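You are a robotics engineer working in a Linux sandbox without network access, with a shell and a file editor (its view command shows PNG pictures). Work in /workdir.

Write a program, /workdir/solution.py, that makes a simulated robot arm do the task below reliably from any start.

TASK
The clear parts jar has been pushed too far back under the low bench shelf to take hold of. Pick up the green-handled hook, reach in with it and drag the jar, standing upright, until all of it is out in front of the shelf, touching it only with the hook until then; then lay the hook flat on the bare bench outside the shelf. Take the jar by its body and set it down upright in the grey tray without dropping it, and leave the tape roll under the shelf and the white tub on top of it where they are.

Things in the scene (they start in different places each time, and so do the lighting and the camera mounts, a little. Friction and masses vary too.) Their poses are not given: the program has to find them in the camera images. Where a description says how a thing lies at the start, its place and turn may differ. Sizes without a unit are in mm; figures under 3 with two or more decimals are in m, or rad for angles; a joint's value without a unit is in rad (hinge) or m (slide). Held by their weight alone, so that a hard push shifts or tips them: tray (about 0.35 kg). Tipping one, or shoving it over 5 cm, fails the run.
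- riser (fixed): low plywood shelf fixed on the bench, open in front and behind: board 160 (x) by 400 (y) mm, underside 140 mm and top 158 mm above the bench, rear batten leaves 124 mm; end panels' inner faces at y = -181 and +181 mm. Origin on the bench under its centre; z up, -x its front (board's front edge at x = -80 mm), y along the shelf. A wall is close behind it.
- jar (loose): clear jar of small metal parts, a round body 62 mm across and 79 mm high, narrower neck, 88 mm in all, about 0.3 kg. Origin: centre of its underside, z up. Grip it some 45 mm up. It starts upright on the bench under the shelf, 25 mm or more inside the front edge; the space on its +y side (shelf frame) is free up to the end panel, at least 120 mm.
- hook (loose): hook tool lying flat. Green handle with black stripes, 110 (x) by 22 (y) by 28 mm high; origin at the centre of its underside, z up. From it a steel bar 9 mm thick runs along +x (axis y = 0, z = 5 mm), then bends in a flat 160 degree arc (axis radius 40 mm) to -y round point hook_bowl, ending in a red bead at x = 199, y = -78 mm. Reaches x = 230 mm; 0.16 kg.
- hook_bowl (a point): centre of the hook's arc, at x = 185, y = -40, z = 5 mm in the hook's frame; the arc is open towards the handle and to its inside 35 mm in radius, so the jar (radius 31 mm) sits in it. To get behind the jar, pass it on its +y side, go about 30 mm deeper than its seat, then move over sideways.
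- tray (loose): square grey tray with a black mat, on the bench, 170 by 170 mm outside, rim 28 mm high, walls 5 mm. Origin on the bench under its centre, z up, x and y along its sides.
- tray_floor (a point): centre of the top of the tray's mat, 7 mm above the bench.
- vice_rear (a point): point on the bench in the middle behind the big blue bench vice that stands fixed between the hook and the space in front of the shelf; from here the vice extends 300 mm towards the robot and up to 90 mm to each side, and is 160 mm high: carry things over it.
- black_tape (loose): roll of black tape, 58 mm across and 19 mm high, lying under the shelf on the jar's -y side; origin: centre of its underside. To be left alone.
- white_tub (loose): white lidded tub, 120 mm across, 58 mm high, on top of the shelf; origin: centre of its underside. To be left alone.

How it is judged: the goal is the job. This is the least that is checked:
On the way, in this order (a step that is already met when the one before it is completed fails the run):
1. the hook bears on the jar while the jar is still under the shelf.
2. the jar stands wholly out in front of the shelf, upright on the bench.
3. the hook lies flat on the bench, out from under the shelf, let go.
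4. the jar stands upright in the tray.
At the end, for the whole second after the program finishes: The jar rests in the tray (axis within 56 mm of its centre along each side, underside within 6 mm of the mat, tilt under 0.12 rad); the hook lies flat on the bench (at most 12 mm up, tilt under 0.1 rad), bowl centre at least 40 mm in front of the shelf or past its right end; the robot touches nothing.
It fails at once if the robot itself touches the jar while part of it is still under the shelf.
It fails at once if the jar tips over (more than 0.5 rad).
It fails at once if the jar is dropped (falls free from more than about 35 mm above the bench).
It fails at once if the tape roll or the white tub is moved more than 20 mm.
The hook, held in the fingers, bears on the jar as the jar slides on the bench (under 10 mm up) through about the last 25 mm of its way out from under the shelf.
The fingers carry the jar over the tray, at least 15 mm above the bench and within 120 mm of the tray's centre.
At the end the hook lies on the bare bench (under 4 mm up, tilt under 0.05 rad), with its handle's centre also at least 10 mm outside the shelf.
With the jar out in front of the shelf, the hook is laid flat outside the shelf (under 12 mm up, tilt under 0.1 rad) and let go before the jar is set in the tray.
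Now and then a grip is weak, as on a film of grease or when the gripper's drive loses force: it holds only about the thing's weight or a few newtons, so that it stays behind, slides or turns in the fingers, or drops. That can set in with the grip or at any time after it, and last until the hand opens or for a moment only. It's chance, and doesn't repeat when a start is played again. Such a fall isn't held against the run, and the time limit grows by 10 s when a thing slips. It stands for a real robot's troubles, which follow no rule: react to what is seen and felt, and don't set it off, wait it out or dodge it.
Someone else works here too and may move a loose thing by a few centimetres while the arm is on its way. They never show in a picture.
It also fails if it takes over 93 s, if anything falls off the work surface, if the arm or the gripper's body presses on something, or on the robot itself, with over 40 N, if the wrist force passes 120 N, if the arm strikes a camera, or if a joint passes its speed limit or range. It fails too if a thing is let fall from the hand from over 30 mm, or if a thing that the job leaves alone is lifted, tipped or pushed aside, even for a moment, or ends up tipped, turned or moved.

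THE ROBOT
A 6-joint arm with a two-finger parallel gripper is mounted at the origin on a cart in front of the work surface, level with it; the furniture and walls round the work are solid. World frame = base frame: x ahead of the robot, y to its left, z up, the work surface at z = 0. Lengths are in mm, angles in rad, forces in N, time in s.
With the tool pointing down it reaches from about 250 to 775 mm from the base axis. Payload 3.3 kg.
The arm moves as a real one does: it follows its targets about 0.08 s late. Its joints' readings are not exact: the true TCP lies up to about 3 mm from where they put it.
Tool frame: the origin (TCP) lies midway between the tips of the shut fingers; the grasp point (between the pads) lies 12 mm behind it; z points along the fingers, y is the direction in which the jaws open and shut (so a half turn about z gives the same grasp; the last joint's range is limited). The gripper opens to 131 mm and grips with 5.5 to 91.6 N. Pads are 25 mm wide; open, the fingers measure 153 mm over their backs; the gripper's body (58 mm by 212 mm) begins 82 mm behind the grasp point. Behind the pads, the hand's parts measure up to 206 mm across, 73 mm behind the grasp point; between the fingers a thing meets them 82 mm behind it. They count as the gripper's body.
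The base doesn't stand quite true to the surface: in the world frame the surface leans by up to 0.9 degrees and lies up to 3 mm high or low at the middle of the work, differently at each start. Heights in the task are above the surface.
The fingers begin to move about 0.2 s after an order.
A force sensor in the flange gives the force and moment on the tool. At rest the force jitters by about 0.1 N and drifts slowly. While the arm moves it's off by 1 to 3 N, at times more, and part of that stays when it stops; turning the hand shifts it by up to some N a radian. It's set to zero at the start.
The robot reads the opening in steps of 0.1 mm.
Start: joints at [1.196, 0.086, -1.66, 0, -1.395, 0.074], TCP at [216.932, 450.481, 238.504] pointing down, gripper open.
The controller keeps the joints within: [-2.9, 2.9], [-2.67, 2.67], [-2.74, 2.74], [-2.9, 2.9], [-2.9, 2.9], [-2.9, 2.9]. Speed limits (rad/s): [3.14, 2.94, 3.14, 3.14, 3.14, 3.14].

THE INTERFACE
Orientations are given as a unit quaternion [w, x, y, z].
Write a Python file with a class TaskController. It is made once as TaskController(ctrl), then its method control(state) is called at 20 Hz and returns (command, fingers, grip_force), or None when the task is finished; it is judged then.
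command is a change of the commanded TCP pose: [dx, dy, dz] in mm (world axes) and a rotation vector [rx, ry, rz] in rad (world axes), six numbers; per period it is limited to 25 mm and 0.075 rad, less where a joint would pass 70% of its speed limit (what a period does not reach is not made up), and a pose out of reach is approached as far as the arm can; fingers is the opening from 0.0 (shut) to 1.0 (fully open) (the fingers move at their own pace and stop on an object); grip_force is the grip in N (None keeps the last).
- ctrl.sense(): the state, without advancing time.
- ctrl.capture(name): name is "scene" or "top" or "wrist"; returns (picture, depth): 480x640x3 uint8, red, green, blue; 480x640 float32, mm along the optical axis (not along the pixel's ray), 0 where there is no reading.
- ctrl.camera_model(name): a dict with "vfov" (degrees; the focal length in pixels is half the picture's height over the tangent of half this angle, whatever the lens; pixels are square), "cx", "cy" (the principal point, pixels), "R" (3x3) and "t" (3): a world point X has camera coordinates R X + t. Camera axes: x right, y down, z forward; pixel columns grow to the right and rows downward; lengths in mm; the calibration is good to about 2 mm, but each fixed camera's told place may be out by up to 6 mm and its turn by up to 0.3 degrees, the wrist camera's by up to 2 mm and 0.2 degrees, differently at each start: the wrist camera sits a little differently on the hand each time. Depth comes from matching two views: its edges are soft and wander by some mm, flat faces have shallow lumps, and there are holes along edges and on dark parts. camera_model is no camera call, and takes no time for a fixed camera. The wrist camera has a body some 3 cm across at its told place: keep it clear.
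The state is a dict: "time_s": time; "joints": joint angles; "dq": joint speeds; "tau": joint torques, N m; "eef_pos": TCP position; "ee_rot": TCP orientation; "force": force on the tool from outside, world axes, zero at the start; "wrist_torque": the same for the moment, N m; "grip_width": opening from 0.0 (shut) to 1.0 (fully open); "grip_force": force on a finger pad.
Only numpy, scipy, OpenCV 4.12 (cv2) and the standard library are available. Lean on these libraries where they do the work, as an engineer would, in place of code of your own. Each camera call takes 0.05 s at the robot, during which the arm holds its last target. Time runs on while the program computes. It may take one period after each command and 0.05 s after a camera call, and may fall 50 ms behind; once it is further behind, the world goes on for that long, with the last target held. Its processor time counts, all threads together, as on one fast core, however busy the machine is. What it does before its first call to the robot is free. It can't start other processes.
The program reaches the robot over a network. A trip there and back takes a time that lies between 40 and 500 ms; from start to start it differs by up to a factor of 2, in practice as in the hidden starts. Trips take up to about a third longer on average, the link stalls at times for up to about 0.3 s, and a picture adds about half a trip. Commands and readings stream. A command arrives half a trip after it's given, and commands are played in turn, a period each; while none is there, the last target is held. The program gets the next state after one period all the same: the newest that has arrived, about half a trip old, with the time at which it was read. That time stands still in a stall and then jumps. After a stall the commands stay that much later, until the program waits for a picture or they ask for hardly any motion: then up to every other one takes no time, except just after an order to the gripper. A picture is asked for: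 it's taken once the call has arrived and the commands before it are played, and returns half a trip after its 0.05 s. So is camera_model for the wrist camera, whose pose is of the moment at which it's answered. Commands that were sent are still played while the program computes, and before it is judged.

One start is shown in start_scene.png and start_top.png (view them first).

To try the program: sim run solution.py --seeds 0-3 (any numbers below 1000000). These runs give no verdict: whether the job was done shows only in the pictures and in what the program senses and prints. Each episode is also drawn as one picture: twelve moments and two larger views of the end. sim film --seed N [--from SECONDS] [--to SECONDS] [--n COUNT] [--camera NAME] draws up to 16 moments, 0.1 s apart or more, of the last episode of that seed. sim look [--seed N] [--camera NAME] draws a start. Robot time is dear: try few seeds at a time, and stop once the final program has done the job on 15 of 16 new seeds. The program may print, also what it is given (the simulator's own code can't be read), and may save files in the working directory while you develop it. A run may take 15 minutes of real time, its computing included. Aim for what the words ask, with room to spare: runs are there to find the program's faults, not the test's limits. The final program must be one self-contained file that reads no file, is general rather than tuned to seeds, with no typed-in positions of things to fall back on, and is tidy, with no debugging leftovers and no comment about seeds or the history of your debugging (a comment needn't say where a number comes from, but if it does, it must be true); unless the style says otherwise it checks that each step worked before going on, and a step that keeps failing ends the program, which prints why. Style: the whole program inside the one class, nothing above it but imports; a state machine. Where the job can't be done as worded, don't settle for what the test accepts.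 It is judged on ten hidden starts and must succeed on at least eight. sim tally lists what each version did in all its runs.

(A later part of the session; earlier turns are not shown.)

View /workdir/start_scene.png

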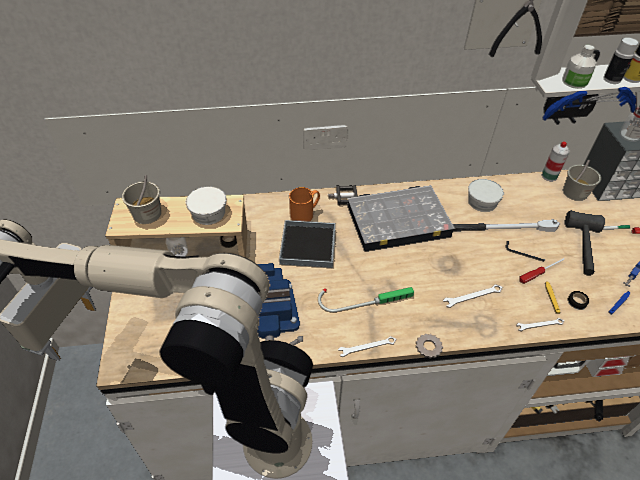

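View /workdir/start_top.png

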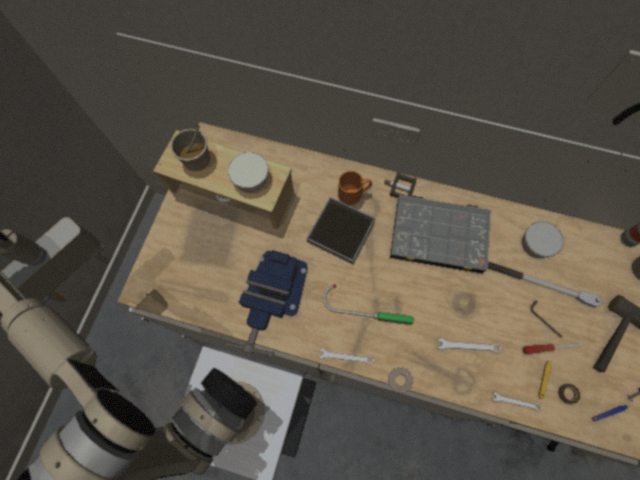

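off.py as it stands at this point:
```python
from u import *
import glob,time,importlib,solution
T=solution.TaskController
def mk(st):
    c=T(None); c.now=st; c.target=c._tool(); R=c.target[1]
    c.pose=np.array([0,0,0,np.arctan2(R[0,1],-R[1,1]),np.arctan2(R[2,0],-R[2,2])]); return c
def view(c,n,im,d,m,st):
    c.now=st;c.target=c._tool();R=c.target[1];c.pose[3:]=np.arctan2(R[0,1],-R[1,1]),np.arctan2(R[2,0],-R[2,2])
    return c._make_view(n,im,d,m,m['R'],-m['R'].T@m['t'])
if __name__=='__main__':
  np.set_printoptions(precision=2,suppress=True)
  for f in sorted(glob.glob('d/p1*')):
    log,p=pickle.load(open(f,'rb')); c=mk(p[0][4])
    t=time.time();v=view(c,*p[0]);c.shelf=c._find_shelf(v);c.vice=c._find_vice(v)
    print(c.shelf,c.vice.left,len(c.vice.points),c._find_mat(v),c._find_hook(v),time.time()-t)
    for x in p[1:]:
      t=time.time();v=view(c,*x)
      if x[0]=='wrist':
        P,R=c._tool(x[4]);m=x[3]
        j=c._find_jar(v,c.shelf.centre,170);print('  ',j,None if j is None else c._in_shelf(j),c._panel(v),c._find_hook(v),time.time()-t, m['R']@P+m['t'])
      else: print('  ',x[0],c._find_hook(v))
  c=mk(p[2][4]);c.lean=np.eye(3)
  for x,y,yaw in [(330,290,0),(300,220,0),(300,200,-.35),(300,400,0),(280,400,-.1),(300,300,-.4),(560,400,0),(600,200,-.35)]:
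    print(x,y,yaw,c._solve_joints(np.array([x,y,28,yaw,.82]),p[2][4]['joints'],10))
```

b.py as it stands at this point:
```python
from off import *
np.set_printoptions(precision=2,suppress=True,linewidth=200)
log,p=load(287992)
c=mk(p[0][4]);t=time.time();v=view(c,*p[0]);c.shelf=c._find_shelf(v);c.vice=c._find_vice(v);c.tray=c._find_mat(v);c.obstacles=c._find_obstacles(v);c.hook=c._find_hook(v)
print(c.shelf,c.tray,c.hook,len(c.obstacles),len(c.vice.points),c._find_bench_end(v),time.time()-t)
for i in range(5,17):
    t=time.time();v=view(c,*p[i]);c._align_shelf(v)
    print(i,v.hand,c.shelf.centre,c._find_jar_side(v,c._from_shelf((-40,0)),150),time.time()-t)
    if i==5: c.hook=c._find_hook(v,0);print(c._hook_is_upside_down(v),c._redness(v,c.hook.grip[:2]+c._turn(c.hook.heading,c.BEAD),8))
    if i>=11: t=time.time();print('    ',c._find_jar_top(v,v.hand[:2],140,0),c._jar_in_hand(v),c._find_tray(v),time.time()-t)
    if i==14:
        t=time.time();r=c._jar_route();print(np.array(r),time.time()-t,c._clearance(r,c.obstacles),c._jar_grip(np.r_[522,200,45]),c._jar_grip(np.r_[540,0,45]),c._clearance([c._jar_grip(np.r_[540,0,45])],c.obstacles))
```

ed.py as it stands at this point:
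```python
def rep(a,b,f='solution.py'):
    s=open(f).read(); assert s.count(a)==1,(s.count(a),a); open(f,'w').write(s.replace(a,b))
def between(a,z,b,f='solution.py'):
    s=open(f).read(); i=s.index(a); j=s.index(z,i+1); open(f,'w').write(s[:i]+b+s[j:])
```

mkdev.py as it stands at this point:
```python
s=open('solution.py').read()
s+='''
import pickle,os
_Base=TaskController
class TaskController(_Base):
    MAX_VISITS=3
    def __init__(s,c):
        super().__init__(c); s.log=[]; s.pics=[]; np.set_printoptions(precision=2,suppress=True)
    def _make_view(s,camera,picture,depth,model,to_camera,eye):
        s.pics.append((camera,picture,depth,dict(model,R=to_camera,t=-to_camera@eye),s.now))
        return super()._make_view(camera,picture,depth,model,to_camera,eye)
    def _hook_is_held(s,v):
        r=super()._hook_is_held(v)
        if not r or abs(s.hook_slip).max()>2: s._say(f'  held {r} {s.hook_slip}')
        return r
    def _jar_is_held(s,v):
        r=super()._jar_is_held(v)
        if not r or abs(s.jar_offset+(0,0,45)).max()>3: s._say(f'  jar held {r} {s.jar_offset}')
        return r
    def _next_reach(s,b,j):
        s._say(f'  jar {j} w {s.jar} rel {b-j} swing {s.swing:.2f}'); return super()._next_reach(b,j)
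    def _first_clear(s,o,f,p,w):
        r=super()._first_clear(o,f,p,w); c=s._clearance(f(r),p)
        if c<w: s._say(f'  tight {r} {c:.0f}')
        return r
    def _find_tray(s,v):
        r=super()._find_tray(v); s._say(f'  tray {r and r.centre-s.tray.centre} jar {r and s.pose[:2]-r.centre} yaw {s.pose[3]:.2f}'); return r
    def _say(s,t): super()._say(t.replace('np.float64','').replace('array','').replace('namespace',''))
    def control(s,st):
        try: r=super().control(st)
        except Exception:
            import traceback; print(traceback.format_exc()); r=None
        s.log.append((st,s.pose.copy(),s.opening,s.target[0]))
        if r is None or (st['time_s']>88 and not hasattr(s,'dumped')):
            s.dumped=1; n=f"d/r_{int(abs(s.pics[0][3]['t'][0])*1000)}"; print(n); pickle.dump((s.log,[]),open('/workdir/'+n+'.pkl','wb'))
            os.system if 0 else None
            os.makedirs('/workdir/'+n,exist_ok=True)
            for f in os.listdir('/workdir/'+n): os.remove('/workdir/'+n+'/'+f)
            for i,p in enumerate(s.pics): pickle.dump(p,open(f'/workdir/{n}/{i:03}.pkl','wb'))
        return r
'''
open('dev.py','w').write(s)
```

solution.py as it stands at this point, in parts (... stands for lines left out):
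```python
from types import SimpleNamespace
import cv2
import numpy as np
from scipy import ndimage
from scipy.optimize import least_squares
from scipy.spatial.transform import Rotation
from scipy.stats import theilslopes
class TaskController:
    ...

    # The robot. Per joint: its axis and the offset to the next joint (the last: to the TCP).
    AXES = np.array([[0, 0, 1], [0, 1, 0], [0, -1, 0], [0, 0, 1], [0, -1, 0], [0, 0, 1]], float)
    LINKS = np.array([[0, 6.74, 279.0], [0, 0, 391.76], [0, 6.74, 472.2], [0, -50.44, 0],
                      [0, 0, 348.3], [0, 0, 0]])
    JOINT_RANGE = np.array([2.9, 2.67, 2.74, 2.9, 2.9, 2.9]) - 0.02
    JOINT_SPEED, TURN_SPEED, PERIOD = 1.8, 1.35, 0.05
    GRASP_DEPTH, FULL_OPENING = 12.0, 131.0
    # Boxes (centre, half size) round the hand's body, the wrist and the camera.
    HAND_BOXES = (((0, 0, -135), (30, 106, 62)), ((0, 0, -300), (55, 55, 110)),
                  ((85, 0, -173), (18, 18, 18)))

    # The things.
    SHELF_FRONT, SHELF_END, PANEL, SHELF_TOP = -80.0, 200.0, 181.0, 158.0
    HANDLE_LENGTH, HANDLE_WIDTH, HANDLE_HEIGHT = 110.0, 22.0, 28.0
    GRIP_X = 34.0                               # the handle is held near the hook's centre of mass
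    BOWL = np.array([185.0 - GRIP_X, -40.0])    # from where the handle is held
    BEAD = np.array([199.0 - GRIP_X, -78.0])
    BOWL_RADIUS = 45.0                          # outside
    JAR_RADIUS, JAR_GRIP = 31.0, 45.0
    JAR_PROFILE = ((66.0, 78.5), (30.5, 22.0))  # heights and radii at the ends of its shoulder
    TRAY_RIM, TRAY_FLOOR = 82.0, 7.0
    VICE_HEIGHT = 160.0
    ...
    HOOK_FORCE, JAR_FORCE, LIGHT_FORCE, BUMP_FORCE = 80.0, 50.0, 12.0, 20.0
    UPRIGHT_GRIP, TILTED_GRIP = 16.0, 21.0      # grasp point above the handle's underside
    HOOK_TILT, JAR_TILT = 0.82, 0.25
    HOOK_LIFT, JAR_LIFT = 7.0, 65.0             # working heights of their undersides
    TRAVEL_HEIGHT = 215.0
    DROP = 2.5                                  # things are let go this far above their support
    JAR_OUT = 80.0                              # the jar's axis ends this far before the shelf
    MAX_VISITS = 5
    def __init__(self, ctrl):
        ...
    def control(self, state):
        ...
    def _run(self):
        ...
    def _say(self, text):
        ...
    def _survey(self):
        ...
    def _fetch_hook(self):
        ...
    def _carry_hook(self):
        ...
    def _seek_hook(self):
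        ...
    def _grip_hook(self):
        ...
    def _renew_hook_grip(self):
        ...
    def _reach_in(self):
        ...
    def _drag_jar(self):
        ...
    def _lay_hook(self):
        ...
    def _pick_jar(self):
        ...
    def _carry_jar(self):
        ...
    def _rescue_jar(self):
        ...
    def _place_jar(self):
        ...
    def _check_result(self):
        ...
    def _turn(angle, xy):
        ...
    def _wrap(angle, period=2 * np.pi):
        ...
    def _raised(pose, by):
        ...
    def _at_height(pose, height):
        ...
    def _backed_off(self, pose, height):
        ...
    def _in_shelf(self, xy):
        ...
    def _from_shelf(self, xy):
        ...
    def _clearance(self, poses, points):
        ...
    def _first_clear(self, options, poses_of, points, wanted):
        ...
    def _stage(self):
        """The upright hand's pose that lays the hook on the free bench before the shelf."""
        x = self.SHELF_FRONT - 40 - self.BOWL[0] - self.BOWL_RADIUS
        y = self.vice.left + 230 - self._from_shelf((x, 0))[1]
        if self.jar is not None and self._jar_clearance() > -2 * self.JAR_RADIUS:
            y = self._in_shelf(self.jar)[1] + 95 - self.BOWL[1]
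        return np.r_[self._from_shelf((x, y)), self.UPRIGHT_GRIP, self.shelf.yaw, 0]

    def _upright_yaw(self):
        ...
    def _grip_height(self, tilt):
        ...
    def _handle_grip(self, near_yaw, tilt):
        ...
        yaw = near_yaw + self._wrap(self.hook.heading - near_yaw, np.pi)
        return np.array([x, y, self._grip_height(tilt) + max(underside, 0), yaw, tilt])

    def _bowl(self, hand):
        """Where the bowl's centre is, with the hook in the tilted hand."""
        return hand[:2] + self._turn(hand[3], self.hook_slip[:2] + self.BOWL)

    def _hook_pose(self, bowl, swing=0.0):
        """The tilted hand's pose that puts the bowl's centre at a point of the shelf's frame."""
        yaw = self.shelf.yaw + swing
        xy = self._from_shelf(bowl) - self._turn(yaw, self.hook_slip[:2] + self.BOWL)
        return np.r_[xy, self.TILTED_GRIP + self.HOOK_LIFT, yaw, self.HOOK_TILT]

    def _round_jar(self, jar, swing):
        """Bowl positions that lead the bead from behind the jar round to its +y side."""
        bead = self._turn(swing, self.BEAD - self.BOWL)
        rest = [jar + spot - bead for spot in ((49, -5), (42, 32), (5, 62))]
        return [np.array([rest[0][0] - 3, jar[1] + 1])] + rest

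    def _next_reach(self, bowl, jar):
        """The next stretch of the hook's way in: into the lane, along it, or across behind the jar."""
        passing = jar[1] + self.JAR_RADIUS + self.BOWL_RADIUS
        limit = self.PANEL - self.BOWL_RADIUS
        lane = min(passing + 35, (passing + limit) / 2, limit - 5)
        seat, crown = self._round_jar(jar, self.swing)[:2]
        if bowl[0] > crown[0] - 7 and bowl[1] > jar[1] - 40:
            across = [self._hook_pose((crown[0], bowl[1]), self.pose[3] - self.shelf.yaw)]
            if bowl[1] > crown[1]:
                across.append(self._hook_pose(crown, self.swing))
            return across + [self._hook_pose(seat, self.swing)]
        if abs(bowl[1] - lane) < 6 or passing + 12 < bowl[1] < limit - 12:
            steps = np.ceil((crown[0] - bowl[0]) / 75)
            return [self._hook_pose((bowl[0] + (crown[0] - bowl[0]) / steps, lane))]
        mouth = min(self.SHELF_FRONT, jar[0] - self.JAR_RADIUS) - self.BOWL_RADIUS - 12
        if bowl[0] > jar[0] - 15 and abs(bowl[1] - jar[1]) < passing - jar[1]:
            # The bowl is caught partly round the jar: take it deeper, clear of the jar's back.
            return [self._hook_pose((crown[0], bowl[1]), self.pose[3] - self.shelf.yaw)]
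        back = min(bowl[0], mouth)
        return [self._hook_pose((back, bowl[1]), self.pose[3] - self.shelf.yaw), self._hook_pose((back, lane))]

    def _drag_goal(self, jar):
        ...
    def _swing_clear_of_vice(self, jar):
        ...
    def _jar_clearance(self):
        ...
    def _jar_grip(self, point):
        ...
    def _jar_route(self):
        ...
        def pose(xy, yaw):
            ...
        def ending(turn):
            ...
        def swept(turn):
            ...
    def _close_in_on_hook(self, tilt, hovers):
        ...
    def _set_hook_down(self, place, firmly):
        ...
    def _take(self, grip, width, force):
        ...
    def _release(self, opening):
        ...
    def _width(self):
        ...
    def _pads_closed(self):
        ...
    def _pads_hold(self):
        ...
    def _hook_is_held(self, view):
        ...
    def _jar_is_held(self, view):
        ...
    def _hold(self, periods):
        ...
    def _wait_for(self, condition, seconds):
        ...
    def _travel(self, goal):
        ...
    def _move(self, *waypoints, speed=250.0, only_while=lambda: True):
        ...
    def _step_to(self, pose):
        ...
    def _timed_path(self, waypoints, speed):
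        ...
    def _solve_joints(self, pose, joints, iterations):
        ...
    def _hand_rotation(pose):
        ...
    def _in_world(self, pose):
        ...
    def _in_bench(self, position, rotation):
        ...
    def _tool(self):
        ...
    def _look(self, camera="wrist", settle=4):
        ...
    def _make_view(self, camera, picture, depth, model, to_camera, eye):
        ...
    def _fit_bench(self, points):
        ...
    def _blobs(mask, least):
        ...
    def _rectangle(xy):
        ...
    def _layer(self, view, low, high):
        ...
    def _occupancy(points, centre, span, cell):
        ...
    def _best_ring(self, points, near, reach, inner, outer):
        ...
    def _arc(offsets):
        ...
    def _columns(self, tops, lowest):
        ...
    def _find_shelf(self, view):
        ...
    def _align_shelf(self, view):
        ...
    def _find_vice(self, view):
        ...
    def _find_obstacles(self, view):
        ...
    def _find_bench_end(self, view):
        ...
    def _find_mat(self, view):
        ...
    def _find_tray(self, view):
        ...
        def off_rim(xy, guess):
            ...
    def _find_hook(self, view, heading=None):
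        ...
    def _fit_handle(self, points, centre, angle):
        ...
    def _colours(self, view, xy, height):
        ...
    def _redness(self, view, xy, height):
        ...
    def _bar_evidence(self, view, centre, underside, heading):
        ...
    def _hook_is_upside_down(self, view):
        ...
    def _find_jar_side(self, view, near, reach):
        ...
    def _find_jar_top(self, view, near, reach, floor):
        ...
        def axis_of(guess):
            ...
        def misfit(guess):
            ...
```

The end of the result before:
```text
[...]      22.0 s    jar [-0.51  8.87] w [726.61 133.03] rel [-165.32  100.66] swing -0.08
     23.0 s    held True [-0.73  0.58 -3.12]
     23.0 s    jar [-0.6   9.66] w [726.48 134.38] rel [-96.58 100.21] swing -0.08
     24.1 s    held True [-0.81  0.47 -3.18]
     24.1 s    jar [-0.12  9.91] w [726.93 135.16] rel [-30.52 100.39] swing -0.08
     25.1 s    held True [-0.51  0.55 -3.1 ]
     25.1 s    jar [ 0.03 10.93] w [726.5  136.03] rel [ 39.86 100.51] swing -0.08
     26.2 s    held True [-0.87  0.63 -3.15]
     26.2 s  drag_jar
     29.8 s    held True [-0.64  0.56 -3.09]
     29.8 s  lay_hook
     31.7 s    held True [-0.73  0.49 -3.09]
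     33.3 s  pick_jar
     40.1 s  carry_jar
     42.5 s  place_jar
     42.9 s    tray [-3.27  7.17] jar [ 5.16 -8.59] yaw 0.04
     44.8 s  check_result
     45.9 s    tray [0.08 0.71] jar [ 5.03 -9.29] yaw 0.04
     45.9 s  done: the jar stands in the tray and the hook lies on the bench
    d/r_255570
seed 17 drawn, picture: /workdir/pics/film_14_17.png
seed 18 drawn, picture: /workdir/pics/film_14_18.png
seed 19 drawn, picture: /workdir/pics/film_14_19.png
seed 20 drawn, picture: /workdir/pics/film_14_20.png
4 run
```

```bash
cd /workdir; cat > b.py <<'E'
from off import *
np.set_printoptions(precision=1,suppress=True,linewidth=200)
log,p=load(255570)
for st,pose,o,t in log[::2]:
  if 18.3<st['time_s']<21.3: print(st['time_s'],round(o),round(st['grip_width']*131,1),round(st['grip_force'],1),st['force'],pose,st['eef_pos']-t)
print(np.abs([l[0]['joints'] for l in log]).max(0))
log,p=load(249971)
for st,pose,o,t in log:
  if 33.9<st['time_s']<35.2: print(st['time_s'],round(o),round(st['grip_width']*131,1),round(st['grip_force'],1),st['force'],pose)
E
python3 b.py
```

View /workdir/pics/film_14_20.png

```text
18.4 70 70.0 0.0 [ 0.7 -1.2  0.8] [357.3 287.4  66.    0.    0.8] [2.1 1.3 2.2]
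18.5083 70 70.0 0.0 [ 1.5 -1.   1.9] [357.3 287.4  66.    0.    0.8] [1.6 1.2 1.8]
18.75 70 70.0 0.0 [ 1.4 -1.1  1.6] [359.3 287.5  65.2   0.    0.8] [-0.9  0.8  3.7]
18.8583 70 70.0 0.0 [ 1.3 -0.9  1.8] [365.3 287.4  59.4   0.    0.8] [-7.2  0.7  9.2]
18.9583 70 70.0 0.0 [ 1.3 -0.5  2.5] [371.8 287.4  53.2   0.    0.8] [-11.3   1.   13.4]
19.0583 70 70.0 0.0 [ 0.5 -1.   1.9] [378.2 287.3  46.9   0.    0.8] [-13.1  -0.9  11.9]
19.1583 70 70.0 0.0 [ 1.8 -1.6  1.5] [384.7 287.3  40.6   0.    0.8] [-13.8  -2.2  10.9]
19.2583 70 70.0 0.0 [ 2.1 -1.3  1.6] [391.2 287.2  34.4   0.    0.8] [-14.   -2.   11.1]
19.3583 70 70.0 0.0 [-0.1 -0.5  2.6] [397.6 287.2  28.1   0.    0.8] [-13.9  -1.8  11.3]
19.4583 70 70.0 0.0 [ 0.9 -0.6  2.1] [403.2 287.2  22.7   0.    0.8] [-13.1  -1.8  10.4]
19.5583 70 70.0 0.0 [ 1.9 -1.1  2.4] [404.8 287.2  21.2   0.    0.8] [-8.4 -1.8  5.7]
19.6583 70 70.0 0.0 [ 1.8 -1.2  0.9] [404.8 287.2  21.2   0.    0.8] [-3.4 -2.   0.4]
19.7583 36 70.0 0.0 [ 1.5 -1.2  0.8] [404.8 287.2  21.2   0.    0.8] [-1.7 -2.  -1.4]
19.8583 33 70.0 0.0 [ 1.2 -1.   1.6] [404.8 287.2  21.2   0.    0.8] [-1.3 -1.3 -1.2]
19.95 27 70.0 0.0 [ 1.6 -1.   1.6] [404.8 287.2  21.2   0.    0.8] [-1.1 -0.8 -1. ]
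20.05 21 60.5 0.0 [ 1.2 -1.1  1.7] [404.8 287.2  21.2   0.    0.8] [-0.8 -0.6 -0.9]
20.1583 15 39.0 0.0 [ 0.9 -0.9  1.2] [404.8 287.2  21.2   0.    0.8] [-0.5 -0.4 -0.6]
20.25 0 30.5 0.0 [ 1.1 -0.7  1.6] [404.8 287.2  21.2   0.    0.8] [-0.2 -0.2 -0.2]
20.3583 0 23.5 0.0 [ 1.1 -1.1  1.8] [404.8 287.2  21.2   0.    0.8] [-0.  -0.   0.2]
20.4583 0 21.6 80.0 [ 1.  -0.9  1. ] [404.8 287.2  23.1   0.    0.8] [-0.   0.  -1.7]
20.5583 0 21.6 80.0 [ 0.8 -1.1 -0.3] [404.8 287.2  27.3   0.    0.8] [-0.   0.1 -5.8]
20.6583 0 21.6 80.0 [ 1.2 -1.3 -1.2] [404.8 287.2  28.2   0.    0.8] [ 0.6  0.3 -4.4]
20.7583 0 21.9 15.2 [ 1.9 -1.7 -0.4] [404.8 287.2  28.2   0.    0.8] [ 2.  -0.4  0.4]
20.8417 0 21.5 80.0 [ 1.3 -0.1  1. ] [404.8 287.2  28.2   0.    0.8] [2.3 0.5 2.5]
21.1 0 21.5 80.0 [ 1.5 -1.1  0.1] [404.8 287.2  27.4   0.    0.8] [1.5 1.5 2.4]
21.2 0 21.5 80.0 [ 1.2 -0.9  0. ] [405.  286.8  27.6   0.    0.8] [1.1 2.1 2.4]
[1.3 0.5 2.6 2.2 1.5 2.6]
33.9417 52 74.4 0.0 [ 1.5 -0.6  0.3] [572.8 225.1  44.6  -0.    0.2]
33.9917 0 70.5 0.0 [ 1.4 -0.5  0.4] [572.8 225.1  44.6  -0.    0.2]
34.0417 0 67.1 0.0 [ 1.7 -0.4  0.6] [572.8 225.1  44.6  -0.    0.2]
34.0917 0 63.9 0.1 [ 1.4 -0.5  0.6] [572.8 225.1  44.6  -0.    0.2]
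34.1417 0 61.0 15.4 [ 3.   1.8 -0.7] [572.8 225.1  44.6  -0.    0.2]
34.1917 0 60.6 50.0 [ 1.5 -0.7  0.2] [572.8 225.1  45.3  -0.    0.2]
34.2333 0 60.6 50.0 [ 1.5 -0.6  0.3] [572.8 225.1  47.8  -0.    0.2]
34.2917 0 60.6 50.0 [ 1.7 -0.8  0.5] [572.8 225.1  52.1  -0.    0.2]
34.3417 0 60.9 18.1 [ 1.3 -1.  -1. ] [572.8 225.1  56.4  -0.    0.2]
34.3917 0 61.0 12.5 [ 1.8 -0.1 -0.8] [572.8 225.1  58.4  -0.    0.2]
34.4333 0 60.5 50.0 [ 1.6 -0.6 -3.2] [572.8 225.1  59.9  -0.    0.2]
34.4917 0 60.5 50.0 [ 1.1 -0.4 -3.3] [572.8 225.1  60.9  -0.    0.2]
34.5417 0 60.5 50.0 [ 1.2 -1.1 -2.5] [572.8 225.1  61.4  -0.    0.2]
34.5833 0 60.5 50.0 [ 2.1 -1.2 -2.5] [572.8 225.1  61.4  -0.    0.2]
34.6417 0 60.5 50.0 [ 2.   0.  -1.2] [572.8 225.1  61.4  -0.    0.2]
34.6833 0 60.5 50.0 [ 2.1  0.3 -1.1] [572.8 225.1  61.4  -0.    0.2]
34.7417 0 60.5 50.0 [ 1.7 -0.3 -2. ] [572.8 225.1  62.2  -0.    0.2]
34.9667 0 60.5 50.0 [ 1.7 -0.3 -2.6] [572.8 225.1  64.7  -0.    0.2]
35.0167 0 60.5 50.0 [ 1.6 -0.8 -2.4] [572.8 225.1  69.   -0.    0.2]
35.0583 0 60.5 50.0 [ 1.5 -0.3 -2. ] [572.8 225.1  74.   -0.    0.2]
35.1083 0 60.5 50.0 [ 2.3 -0.1 -2.1] [572.8 225.1  79.   -0.    0.2]
35.1667 0 60.5 50.0 [ 1.9 -0.1 -3.1] [572.8 225.1  84.   -0.    0.2]
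```

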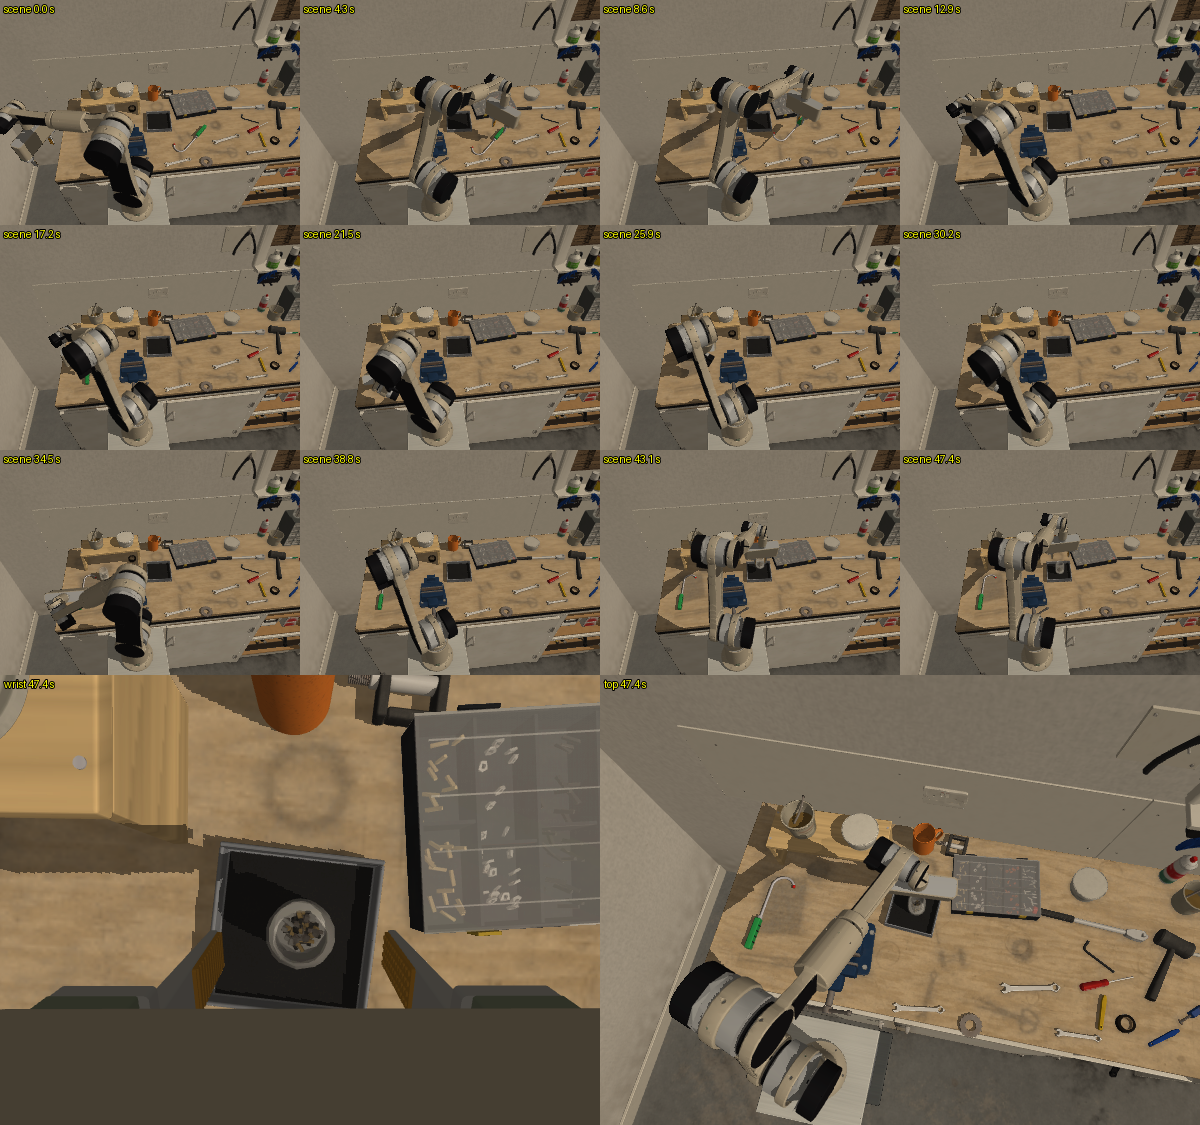

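```bash
cd /workdir; cat > sweep.py <<'E'
from off import *
from types import SimpleNamespace as NS
import itertools
np.set_printoptions(precision=2,suppress=True,linewidth=200)
log,p=load(255570)
c=mk(p[0][4]);v=view(c,*p[0]);c.shelf=c._find_shelf(v);c.vice=c._find_vice(v);c.bench_end=462
vw=np.c_[c._from_shelf(c.vice.points[:,:2]),c.vice.points[:,2]]
q0=p[0][4]['joints'];pose0=c.pose.copy()
rng=np.random.default_rng(0);worst=np.zeros(6);q5=9;cl=99
def go(*w):
    global worst,q5
    q=c.now['joints']
    for ps in c._timed_path(w,600): q=c._solve_joints(ps,q,2);worst=np.maximum(worst,abs(q));q5=min(q5,abs(q[4]))
    c.pose=ps;c.now=dict(c.now,joints=q)
for x,y,yaw,jx,jy in itertools.product((650,760),(115,190,275),(-.1,.1),(-30,40),(-50,-10,35)):
    c.shelf=NS(centre=np.array([x,y],float),yaw=yaw);c.vice.points=np.c_[c._in_shelf(vw[:,:2]),vw[:,2]]
    jar=np.array([jx,jy],float);c.jar=None
    if c._from_shelf(jar)[1]<95: continue
    c.pose=pose0.copy();c.now=dict(c.now,joints=q0);stage='stage'
    try:
        s=c._stage();go(c._raised(s,45));g=np.r_[s[:2],21,s[3],.82];go(c._backed_off(g,45),g,c._raised(g,7))
        c.swing=c._swing_clear_of_vice(jar);stage='in'
        for i in range(10):
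            b=c._in_shelf(c._bowl(c.pose))
            if -15<b[0]-jar[0]<60 and abs(b[1]-jar[1])<10: break
            go(*c._next_reach(b,jar))
        else: print('noconv')
        stage='drag';goal=c._drag_goal(jar);P=[c._hook_pose(k,c.swing) for k in (jar,goal-(5,0))];go(*P)
        k=c._clearance(np.linspace(*P,5),c.vice.points)
        if k<20: print('tight',x,y,yaw,c._from_shelf(jar),c.swing,k)
        stage='lay';*way,be=c._round_jar(goal,c.swing);oh=c._hook_pose(be,c.swing)[1]-(462-65);sw=c.swing+np.clip(oh/151,0,.3)
        go(*[c._hook_pose(k,c.swing) for k in way],c._hook_pose(be,sw));go(c._backed_off(c._at_height(c.pose,21),45))
        stage='up';u=c._at_height(c.pose,215);go(u,np.r_[u[:4],.25])
    except RuntimeError as e: print(stage,x,y,yaw,c._from_shelf(jar),c.swing,e,c.now['joints'])
print(worst,q5)
E
python3 sweep.py
```

```text
in 650 115 0.1 [621.15 102.05] -0.4 the pose [319.35 245.21  28.     0.1    0.82] is out of reach [ 1.27  0.11 -2.63 -1.55 -0.75  2.56]
in 650 115 0.1 [616.66 146.83] -0.32 the pose [319.26 246.14  28.     0.1    0.82] is out of reach [ 1.27  0.11 -2.63 -1.55 -0.75  2.56]
in 650 115 0.1 [690.8  109.04] -0.4 the pose [319.35 245.21  28.     0.1    0.82] is out of reach [ 1.27  0.11 -2.63 -1.55 -0.75  2.56]
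in 650 115 0.1 [686.31 153.82] -0.16 the pose [319.26 246.14  28.     0.1    0.82] is out of reach [ 1.27  0.11 -2.63 -1.55 -0.75  2.56]
drag 650 190 0.1 [616.66 221.83] 0.0 the pose [350.48 235.32  28.     0.1    0.82] is out of reach [ 0.62  0.23 -2.45 -2.19 -0.47  2.61]
drag 650 190 0.1 [686.31 228.82] 0.0 the pose [350.76 235.35  28.     0.1    0.82] is out of reach [ 0.52  0.33 -2.3  -2.25 -0.41  2.58]
drag 650 275 0.1 [625.14 222.25] 0.0 the pose [336.58 233.5   28.     0.1    0.82] is out of reach [ 0.6   0.24 -2.44 -2.2  -0.46  2.61]
drag 650 275 0.1 [694.79 229.24] 0.0 the pose [336.58 233.5   28.     0.1    0.82] is out of reach [ 0.51  0.34 -2.28 -2.25 -0.4   2.57]
[1.53 0.81 2.65 2.35 1.4  2.65] 0.28755022482328246
```

```bash
cd /workdir; python3 - <<'E'
from ed import *
between("    def _hook_pose","    def _round_jar",'''    def _hook_pose(self, bowl, swing=0.0):
        """The tilted hand's pose that puts the bowl's centre at a point of the shelf's frame.
        The handle swings further out where the elbow would have to fold too tightly."""
        for yaw in self.shelf.yaw + swing - np.arange(0, 0.3, 0.04):
            xy = self._from_shelf(bowl) - self._turn(yaw, self.hook_slip[:2] + self.BOWL)
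            pose = np.r_[xy, self.TILTED_GRIP + self.HOOK_LIFT, yaw, self.HOOK_TILT]
            wrist = pose[:3] - (self.LINKS[4, 2] - self.GRASP_DEPTH) * self._hand_rotation(pose)[:, 2]
            if np.linalg.norm(wrist[:2]) > self.LEAST_WRIST_RADIUS:
                break
        return pose

''')
rep("    GRASP_DEPTH, FULL","    LEAST_WRIST_RADIUS = 275.0\n    GRASP_DEPTH, FULL")
rep("self.vice.left + 230","self.vice.left + 245")
rep("""        back = min(bowl[0], mouth)
        return [self._hook_pose((back, bowl[1]), self.pose[3] - self.shelf.yaw), self._hook_pose((back, lane))]
""","""        back = [self._hook_pose((mouth, bowl[1]), self.pose[3] - self.shelf.yaw)] if bowl[0] > mouth else []
        return back + [self._hook_pose((mouth, lane))]
""")
rep("self.BOWL_RADIUS - 12\n        if bowl","self.BOWL_RADIUS - 25\n        if bowl")
E
python3 sweep.py; python3 mkdev.py; rm -rf d/r_*;  sim run dev.py --seeds 1-6 | grep -v "    jar \["
```

```text
[1.54 0.81 2.61 2.35 1.4  2.65] 0.28755140007974395
seed 1: ran (41.72 s, 0.15 s of it while the program computed)
  peaks (forces smoothed over 0.04 s; joint_speed as a share of its limit): {'wrist_N': 4.55, 'joint_speed': 0.59}
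  printed:
      0.0 s  survey
      0.1 s  fetch_hook
      6.4 s    held True [-0.07  2.11  0.85]
      6.4 s  carry_hook
     12.3 s  grip_hook
     16.3 s    held True [0.34 2.1  0.49]
     16.3 s  reach_in
     16.5 s    held True [0.8  2.06 0.45]
     17.5 s    held True [0.62 2.16 0.45]
     18.4 s    held True [0.58 2.03 0.46]
     19.4 s    held True [0.54 2.16 0.38]
     20.6 s    held True [0.48 2.15 0.46]
     20.6 s  drag_jar
     23.9 s    held True [0.58 2.09 0.45]
     23.9 s  lay_hook
     25.8 s    held True [0.55 2.13 0.5 ]
     27.4 s  pick_jar
     34.2 s  carry_jar
     36.9 s  place_jar
     37.2 s    tray [-4.54 -7.43] jar [4.77 5.95] yaw 0.47
     39.2 s  check_result
     40.3 s    tray [ 0.05 -0.31] jar [4.65 6.35] yaw 0.47
     40.3 s  done: the jar stands in the tray and the hook lies on the bench
    d/r_252706
seed 2: ran (43.51 s, 0.23 s of it while the program computed)
  peaks (forces smoothed over 0.04 s; joint_speed as a share of its limit): {'wrist_N': 4.08, 'joint_speed': 0.59}; upsets: ['hook was moved 19 mm at 2.7 s']
  printed:
      0.0 s  survey
      0.3 s  fetch_hook
      6.4 s  carry_hook
     12.1 s  grip_hook
     16.0 s  reach_in
     21.5 s  drag_jar
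     24.8 s  lay_hook
     28.3 s  pick_jar
     35.1 s  carry_jar
     37.9 s  place_jar
     38.4 s    tray [-13.61  -3.19] jar [14.21  2.65] yaw -0.07
     39.0 s    tray [-0.21 -0.78] jar [1.27 0.32] yaw -0.07
     41.0 s  check_result
     42.1 s    tray [0.26 0.07] jar [0.97 0.22] yaw -0.07
     42.1 s  done: the jar stands in the tray and the hook lies on the bench
    d/r_255078
seed 3: ran (42.42 s, 0.14 s of it while the program computed)
  peaks (forces smoothed over 0.04 s; joint_speed as a share of its limit): {'wrist_N': 4.46, 'joint_speed': 0.58}; upsets: ['hook was moved 25 mm at 2.3 s']
  printed:
      0.0 s  survey
      0.1 s  fetch_hook
      7.1 s  carry_hook
     12.9 s  grip_hook
     17.0 s  reach_in
     21.2 s  drag_jar
     24.4 s  lay_hook
     28.0 s  pick_jar
     34.8 s  carry_jar
     37.7 s  place_jar
     38.0 s    tray [-6.07  4.64] jar [ 8.68 -4.78] yaw 0.02
     39.9 s  check_result
     41.0 s    tray [0.14 0.59] jar [ 8.59 -5.32] yaw 0.02
     41.0 s  done: the jar stands in the tray and the hook lies on the bench
    d/r_274467
seed 4: ran (42.76 s, 0.22 s of it while the program computed)
  peaks (forces smoothed over 0.04 s; joint_speed as a share of its limit): {'wrist_N': 4.43, 'joint_speed': 0.59}
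  printed:
      0.0 s  survey
      0.2 s  fetch_hook
      6.9 s  carry_hook
     12.6 s  grip_hook
     16.4 s  reach_in
     21.6 s  drag_jar
     24.9 s  lay_hook
     28.5 s  pick_jar
     35.4 s  carry_jar
     37.9 s  place_jar
     38.3 s    tray [-1.12  0.63] jar [ 3.17 -1.53] yaw 0.63
     40.2 s  check_result
     41.4 s    tray [0.08 0.14] jar [ 3.07 -1.67] yaw 0.63
     41.4 s  done: the jar stands in the tray and the hook lies on the bench
    d/r_252344
seed 5: ran (47.46 s, 0.14 s of it while the program computed)
  peaks (forces smoothed over 0.04 s; joint_speed as a share of its limit): {'wrist_N': 5.21, 'joint_speed': 0.59}
  printed:
      0.0 s  survey
      0.4 s  fetch_hook
      7.2 s  carry_hook
     14.2 s  grip_hook
     20.6 s  reach_in
     25.8 s  drag_jar
     29.0 s  lay_hook
     32.6 s  pick_jar
     39.9 s  carry_jar
     42.6 s  place_jar
     43.0 s    tray [-4.06  1.88] jar [ 5.55 -1.88] yaw -0.04
     44.9 s  check_result
     46.1 s    tray [-0.14 -0.22] jar [ 5.63 -1.62] yaw -0.04
     46.1 s  done: the jar stands in the tray and the hook lies on the bench
    d/r_253931
seed 6: ran (47.34 s, 0.15 s of it while the program computed)
  peaks (forces smoothed over 0.04 s; joint_speed as a share of its limit): {'wrist_N': 5.47, 'joint_speed': 0.58}
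  printed:
      0.0 s  survey
      0.2 s  fetch_hook
      6.7 s  carry_hook
     13.5 s  grip_hook
     19.9 s  reach_in
     25.5 s  drag_jar
     28.8 s  lay_hook
     32.4 s  pick_jar
     39.4 s  carry_jar
     42.4 s  place_jar
     42.8 s    tray [-7.29  0.82] jar [ 8.31 -1.03] yaw 0.00
     44.8 s  check_result
     46.0 s    tray [-0.49  0.11] jar [ 8.74 -1.12] yaw 0.00
     46.0 s  done: the jar stands in the tray and the hook lies on the bench
    d/r_298492
seed 1 drawn, picture: /workdir/pics/film_20_1.png
seed 2 drawn, picture: /workdir/pics/film_20_2.png
seed 3 drawn, picture: /workdir/pics/film_20_3.png
seed 4 drawn, picture: /workdir/pics/film_20_4.png
seed 5 drawn, picture: /workdir/pics/film_20_5.png
seed 6 drawn, picture: /workdir/pics/film_20_6.png
6 run
```

```bash
cd /workdir; cat > mkinj.py <<'E'
import sys
exec(open('mkdev.py').read().replace("open('dev.py','w').write(s)",""))
s+='''
_Dev=TaskController
class TaskController(_Dev):
    MAX_VISITS=5
    INJ=%s  # state, delay, duration, hide
    def _say(s,t):
        if t in s.states: s.cur=(t,s.now['time_s'])
        super()._say(t)
    def control(s,st):
        act=getattr(s,'act',None)
        if act and act[1]: st=dict(st,grip_force=s.force)
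        r=super().control(st)
        if r is None: return r
        t=st['time_s']
        if s.INJ and not act and s.cur[0]==s.INJ[0][0] and t-s.cur[1]>s.INJ[0][1] and s.opening==0 and st['grip_force']>20:
            i=s.INJ.pop(0); s.act=act=(t+i[2],i[3],st['grip_width']+0.8/131); s._say('  INJECT %%s at %%s'%%(i,s.pose))
        if act:
            if t>act[0] or s.opening>0: s.act=None
            else: return r[0],act[2],r[2]
        return r
'''%sys.argv[2]
open(sys.argv[1],'w').write(s)
E
rm -rf d/r_*
python3 mkinj.py i1.py "[('fetch_hook',0,9,1),('drag_jar',0.9,9,1),('pick_jar',0,9,1)]"
python3 mkinj.py i2.py "[('carry_hook',1.3,0.5,0)]"
python3 mkinj.py i3.py "[('reach_in',3,9,0),('lay_hook',0.4,9,0),('carry_jar',0.9,0.6,0)]"
for i in 1 2 3; do sim run i$i.py --seeds $((6+i)) | grep -v "held True"; done
```

```text
seed 7: ran (67.52 s, 0.13 s of it while the program computed)
  peaks (forces smoothed over 0.04 s; joint_speed as a share of its limit): {'wrist_N': 5.32, 'joint_speed': 0.59}
  printed:
      0.0 s  survey
      0.2 s  fetch_hook
      6.1 s    INJECT ('fetch_hook', 0, 9, 1) at [ 514.29 -432.6    16.22   -1.26    0.  ]
      6.9 s    held False [0. 0. 0.]
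      8.4 s  no firm hold of the hook
      8.4 s  fetch_hook
     12.5 s  carry_hook
     15.8 s  the grip gave way (22 mm, 23 N)
     16.4 s    held False [-1.42 -1.24  0.84]
     20.5 s  grip_hook
     26.9 s  reach_in
     27.2 s    jar [-13.74  19.77] w [677.86 235.61] rel [-151.67   22.93] swing 0.00
     28.3 s    jar [-14.27  17.28] w [677.35 236.2 ] rel [-135.6    95.14] swing 0.00
     29.2 s    jar [-14.37  17.39] w [677.27 236.84] rel [-77.76  96.42] swing 0.00
     30.1 s    jar [-14.41  17.57] w [677.25 237.35] rel [-20.01  96.39] swing 0.00
     31.0 s    jar [-12.95  18.06] w [677.16 238.04] rel [35.89 96.34] swing 0.00
     32.2 s  drag_jar
     33.2 s    INJECT ('drag_jar', 0.9, 9, 1) at [494.22 283.07  28.    -0.03   0.82]
     35.5 s    held False [0.52 1.14 0.62]
     35.5 s  renew_hook_grip
     35.5 s  no firm hold of the hook
     36.8 s  grip_hook
     41.5 s  reach_in
     41.8 s  drag_jar
     44.3 s  lay_hook
     48.0 s  pick_jar
     53.2 s    INJECT ('pick_jar', 0, 9, 1) at [529.57 247.33  45.41  -0.03   0.25]
     53.8 s  rescue_jar
     53.8 s  no firm hold of the jar
     54.6 s  pick_jar
     60.0 s  carry_jar
     62.6 s  place_jar
     63.0 s    tray [-9.28 -1.52] jar [ 9.58 -0.29] yaw 0.37
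     64.9 s  check_result
     66.1 s    tray [ 0.3  -0.12] jar [ 9.37 -0.09] yaw 0.37
     66.1 s  done: the jar stands in the tray and the hook lies on the bench
    d/r_246462
seed 7 drawn, picture: /workdir/pics/film_21_7.png
1 run
seed 8: ran (34.54 s, 0.07 s of it while the program computed)
  peaks (forces smoothed over 0.04 s; joint_speed as a share of its limit): {'wrist_N': 5.14, 'joint_speed': 0.58}; upsets: ['hook was moved 16 mm at 2.8 s']
  printed:
      0.0 s  survey
      0.2 s  fetch_hook
      7.1 s  carry_hook
      8.4 s    INJECT ('carry_hook', 1.3, 0.5, 0) at [386.19 -45.75 215.    -0.94   0.  ]
      8.7 s  the grip gave way (22 mm, 0 N)
      9.2 s    held False [1.65 1.25 0.89]
     14.1 s  grip_hook
     15.7 s  seek_hook
     17.4 s  fetch_hook
     22.4 s  no firm hold of the hook
     22.4 s  fetch_hook
     26.0 s  no firm hold of the hook
     26.0 s  fetch_hook
     29.6 s  no firm hold of the hook
     29.6 s  fetch_hook
     33.2 s  no firm hold of the hook
     33.2 s  giving up in fetch_hook: this step keeps failing
    d/r_239843
seed 8 drawn, picture: /workdir/pics/film_22_8.png
1 run
seed 9: ran (55.2 s, 0.14 s of it while the program computed)
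  peaks (forces smoothed over 0.04 s; joint_speed as a share of its limit): {'wrist_N': 5.15, 'joint_speed': 0.59}; upsets: ['hook was moved 22 mm at 3.1 s']
  printed:
      0.0 s  survey
      0.2 s  fetch_hook
      7.7 s  carry_hook
     14.5 s  grip_hook
     21.0 s  reach_in
     21.3 s    jar [-13.65  22.43] w [739.84 218.04] rel [-150.55   71.68] swing 0.00
     22.0 s    jar [-13.46  20.66] w [740.04 217.91] rel [-137.28   95.52] swing 0.00
     23.0 s    jar [-13.43  20.76] w [740.02 218.77] rel [-78.58  94.49] swing 0.00
     23.9 s    jar [-13.19  21.06] w [740.22 219.66] rel [-21.45  94.59] swing 0.00
     24.1 s    INJECT ('reach_in', 3, 9, 0) at [582.05 346.8   27.94   0.05   0.82]
     24.3 s  the grip gave way (22 mm, 17 N)
     24.5 s  renew_hook_grip
     24.5 s  no firm hold of the hook
     25.9 s  grip_hook
     28.7 s  reach_in
     29.0 s    jar [ 0.03 21.15] w [740.16 220.12] rel [25.85 94.25] swing 0.00
     29.6 s    jar [-0.17 21.41] w [740.5  220.17] rel [33.86 95.91] swing 0.00
     30.8 s  drag_jar
     34.2 s  lay_hook
     34.6 s    INJECT ('lay_hook', 0.4, 9, 0) at [460.71 255.98  28.     0.05   0.82]
     34.9 s  the grip gave way (22 mm, 0 N)
     35.1 s  renew_hook_grip
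     35.1 s  no firm hold of the hook
     36.5 s  grip_hook
     39.2 s  lay_hook
     42.1 s  pick_jar
     49.1 s  carry_jar
     50.0 s    INJECT ('carry_jar', 0.9, 0.6, 0) at [587.94  64.95 110.46   0.05   0.25]
     50.3 s  the grip gave way (61 mm, 9 N)
     50.5 s  rescue_jar
     50.5 s  no firm hold of the jar
     51.1 s  the grip gave way (52 mm, 0 N)
     51.3 s  rescue_jar
     51.3 s  no firm hold of the jar
     51.6 s    jar held False [ -1.89  -0.17 -45.46]
     51.6 s  pick_jar
     53.8 s  giving up in pick_jar: no upright jar in sight
    d/r_275386
seed 9 drawn, picture: /workdir/pics/film_23_9.png
1 run
```

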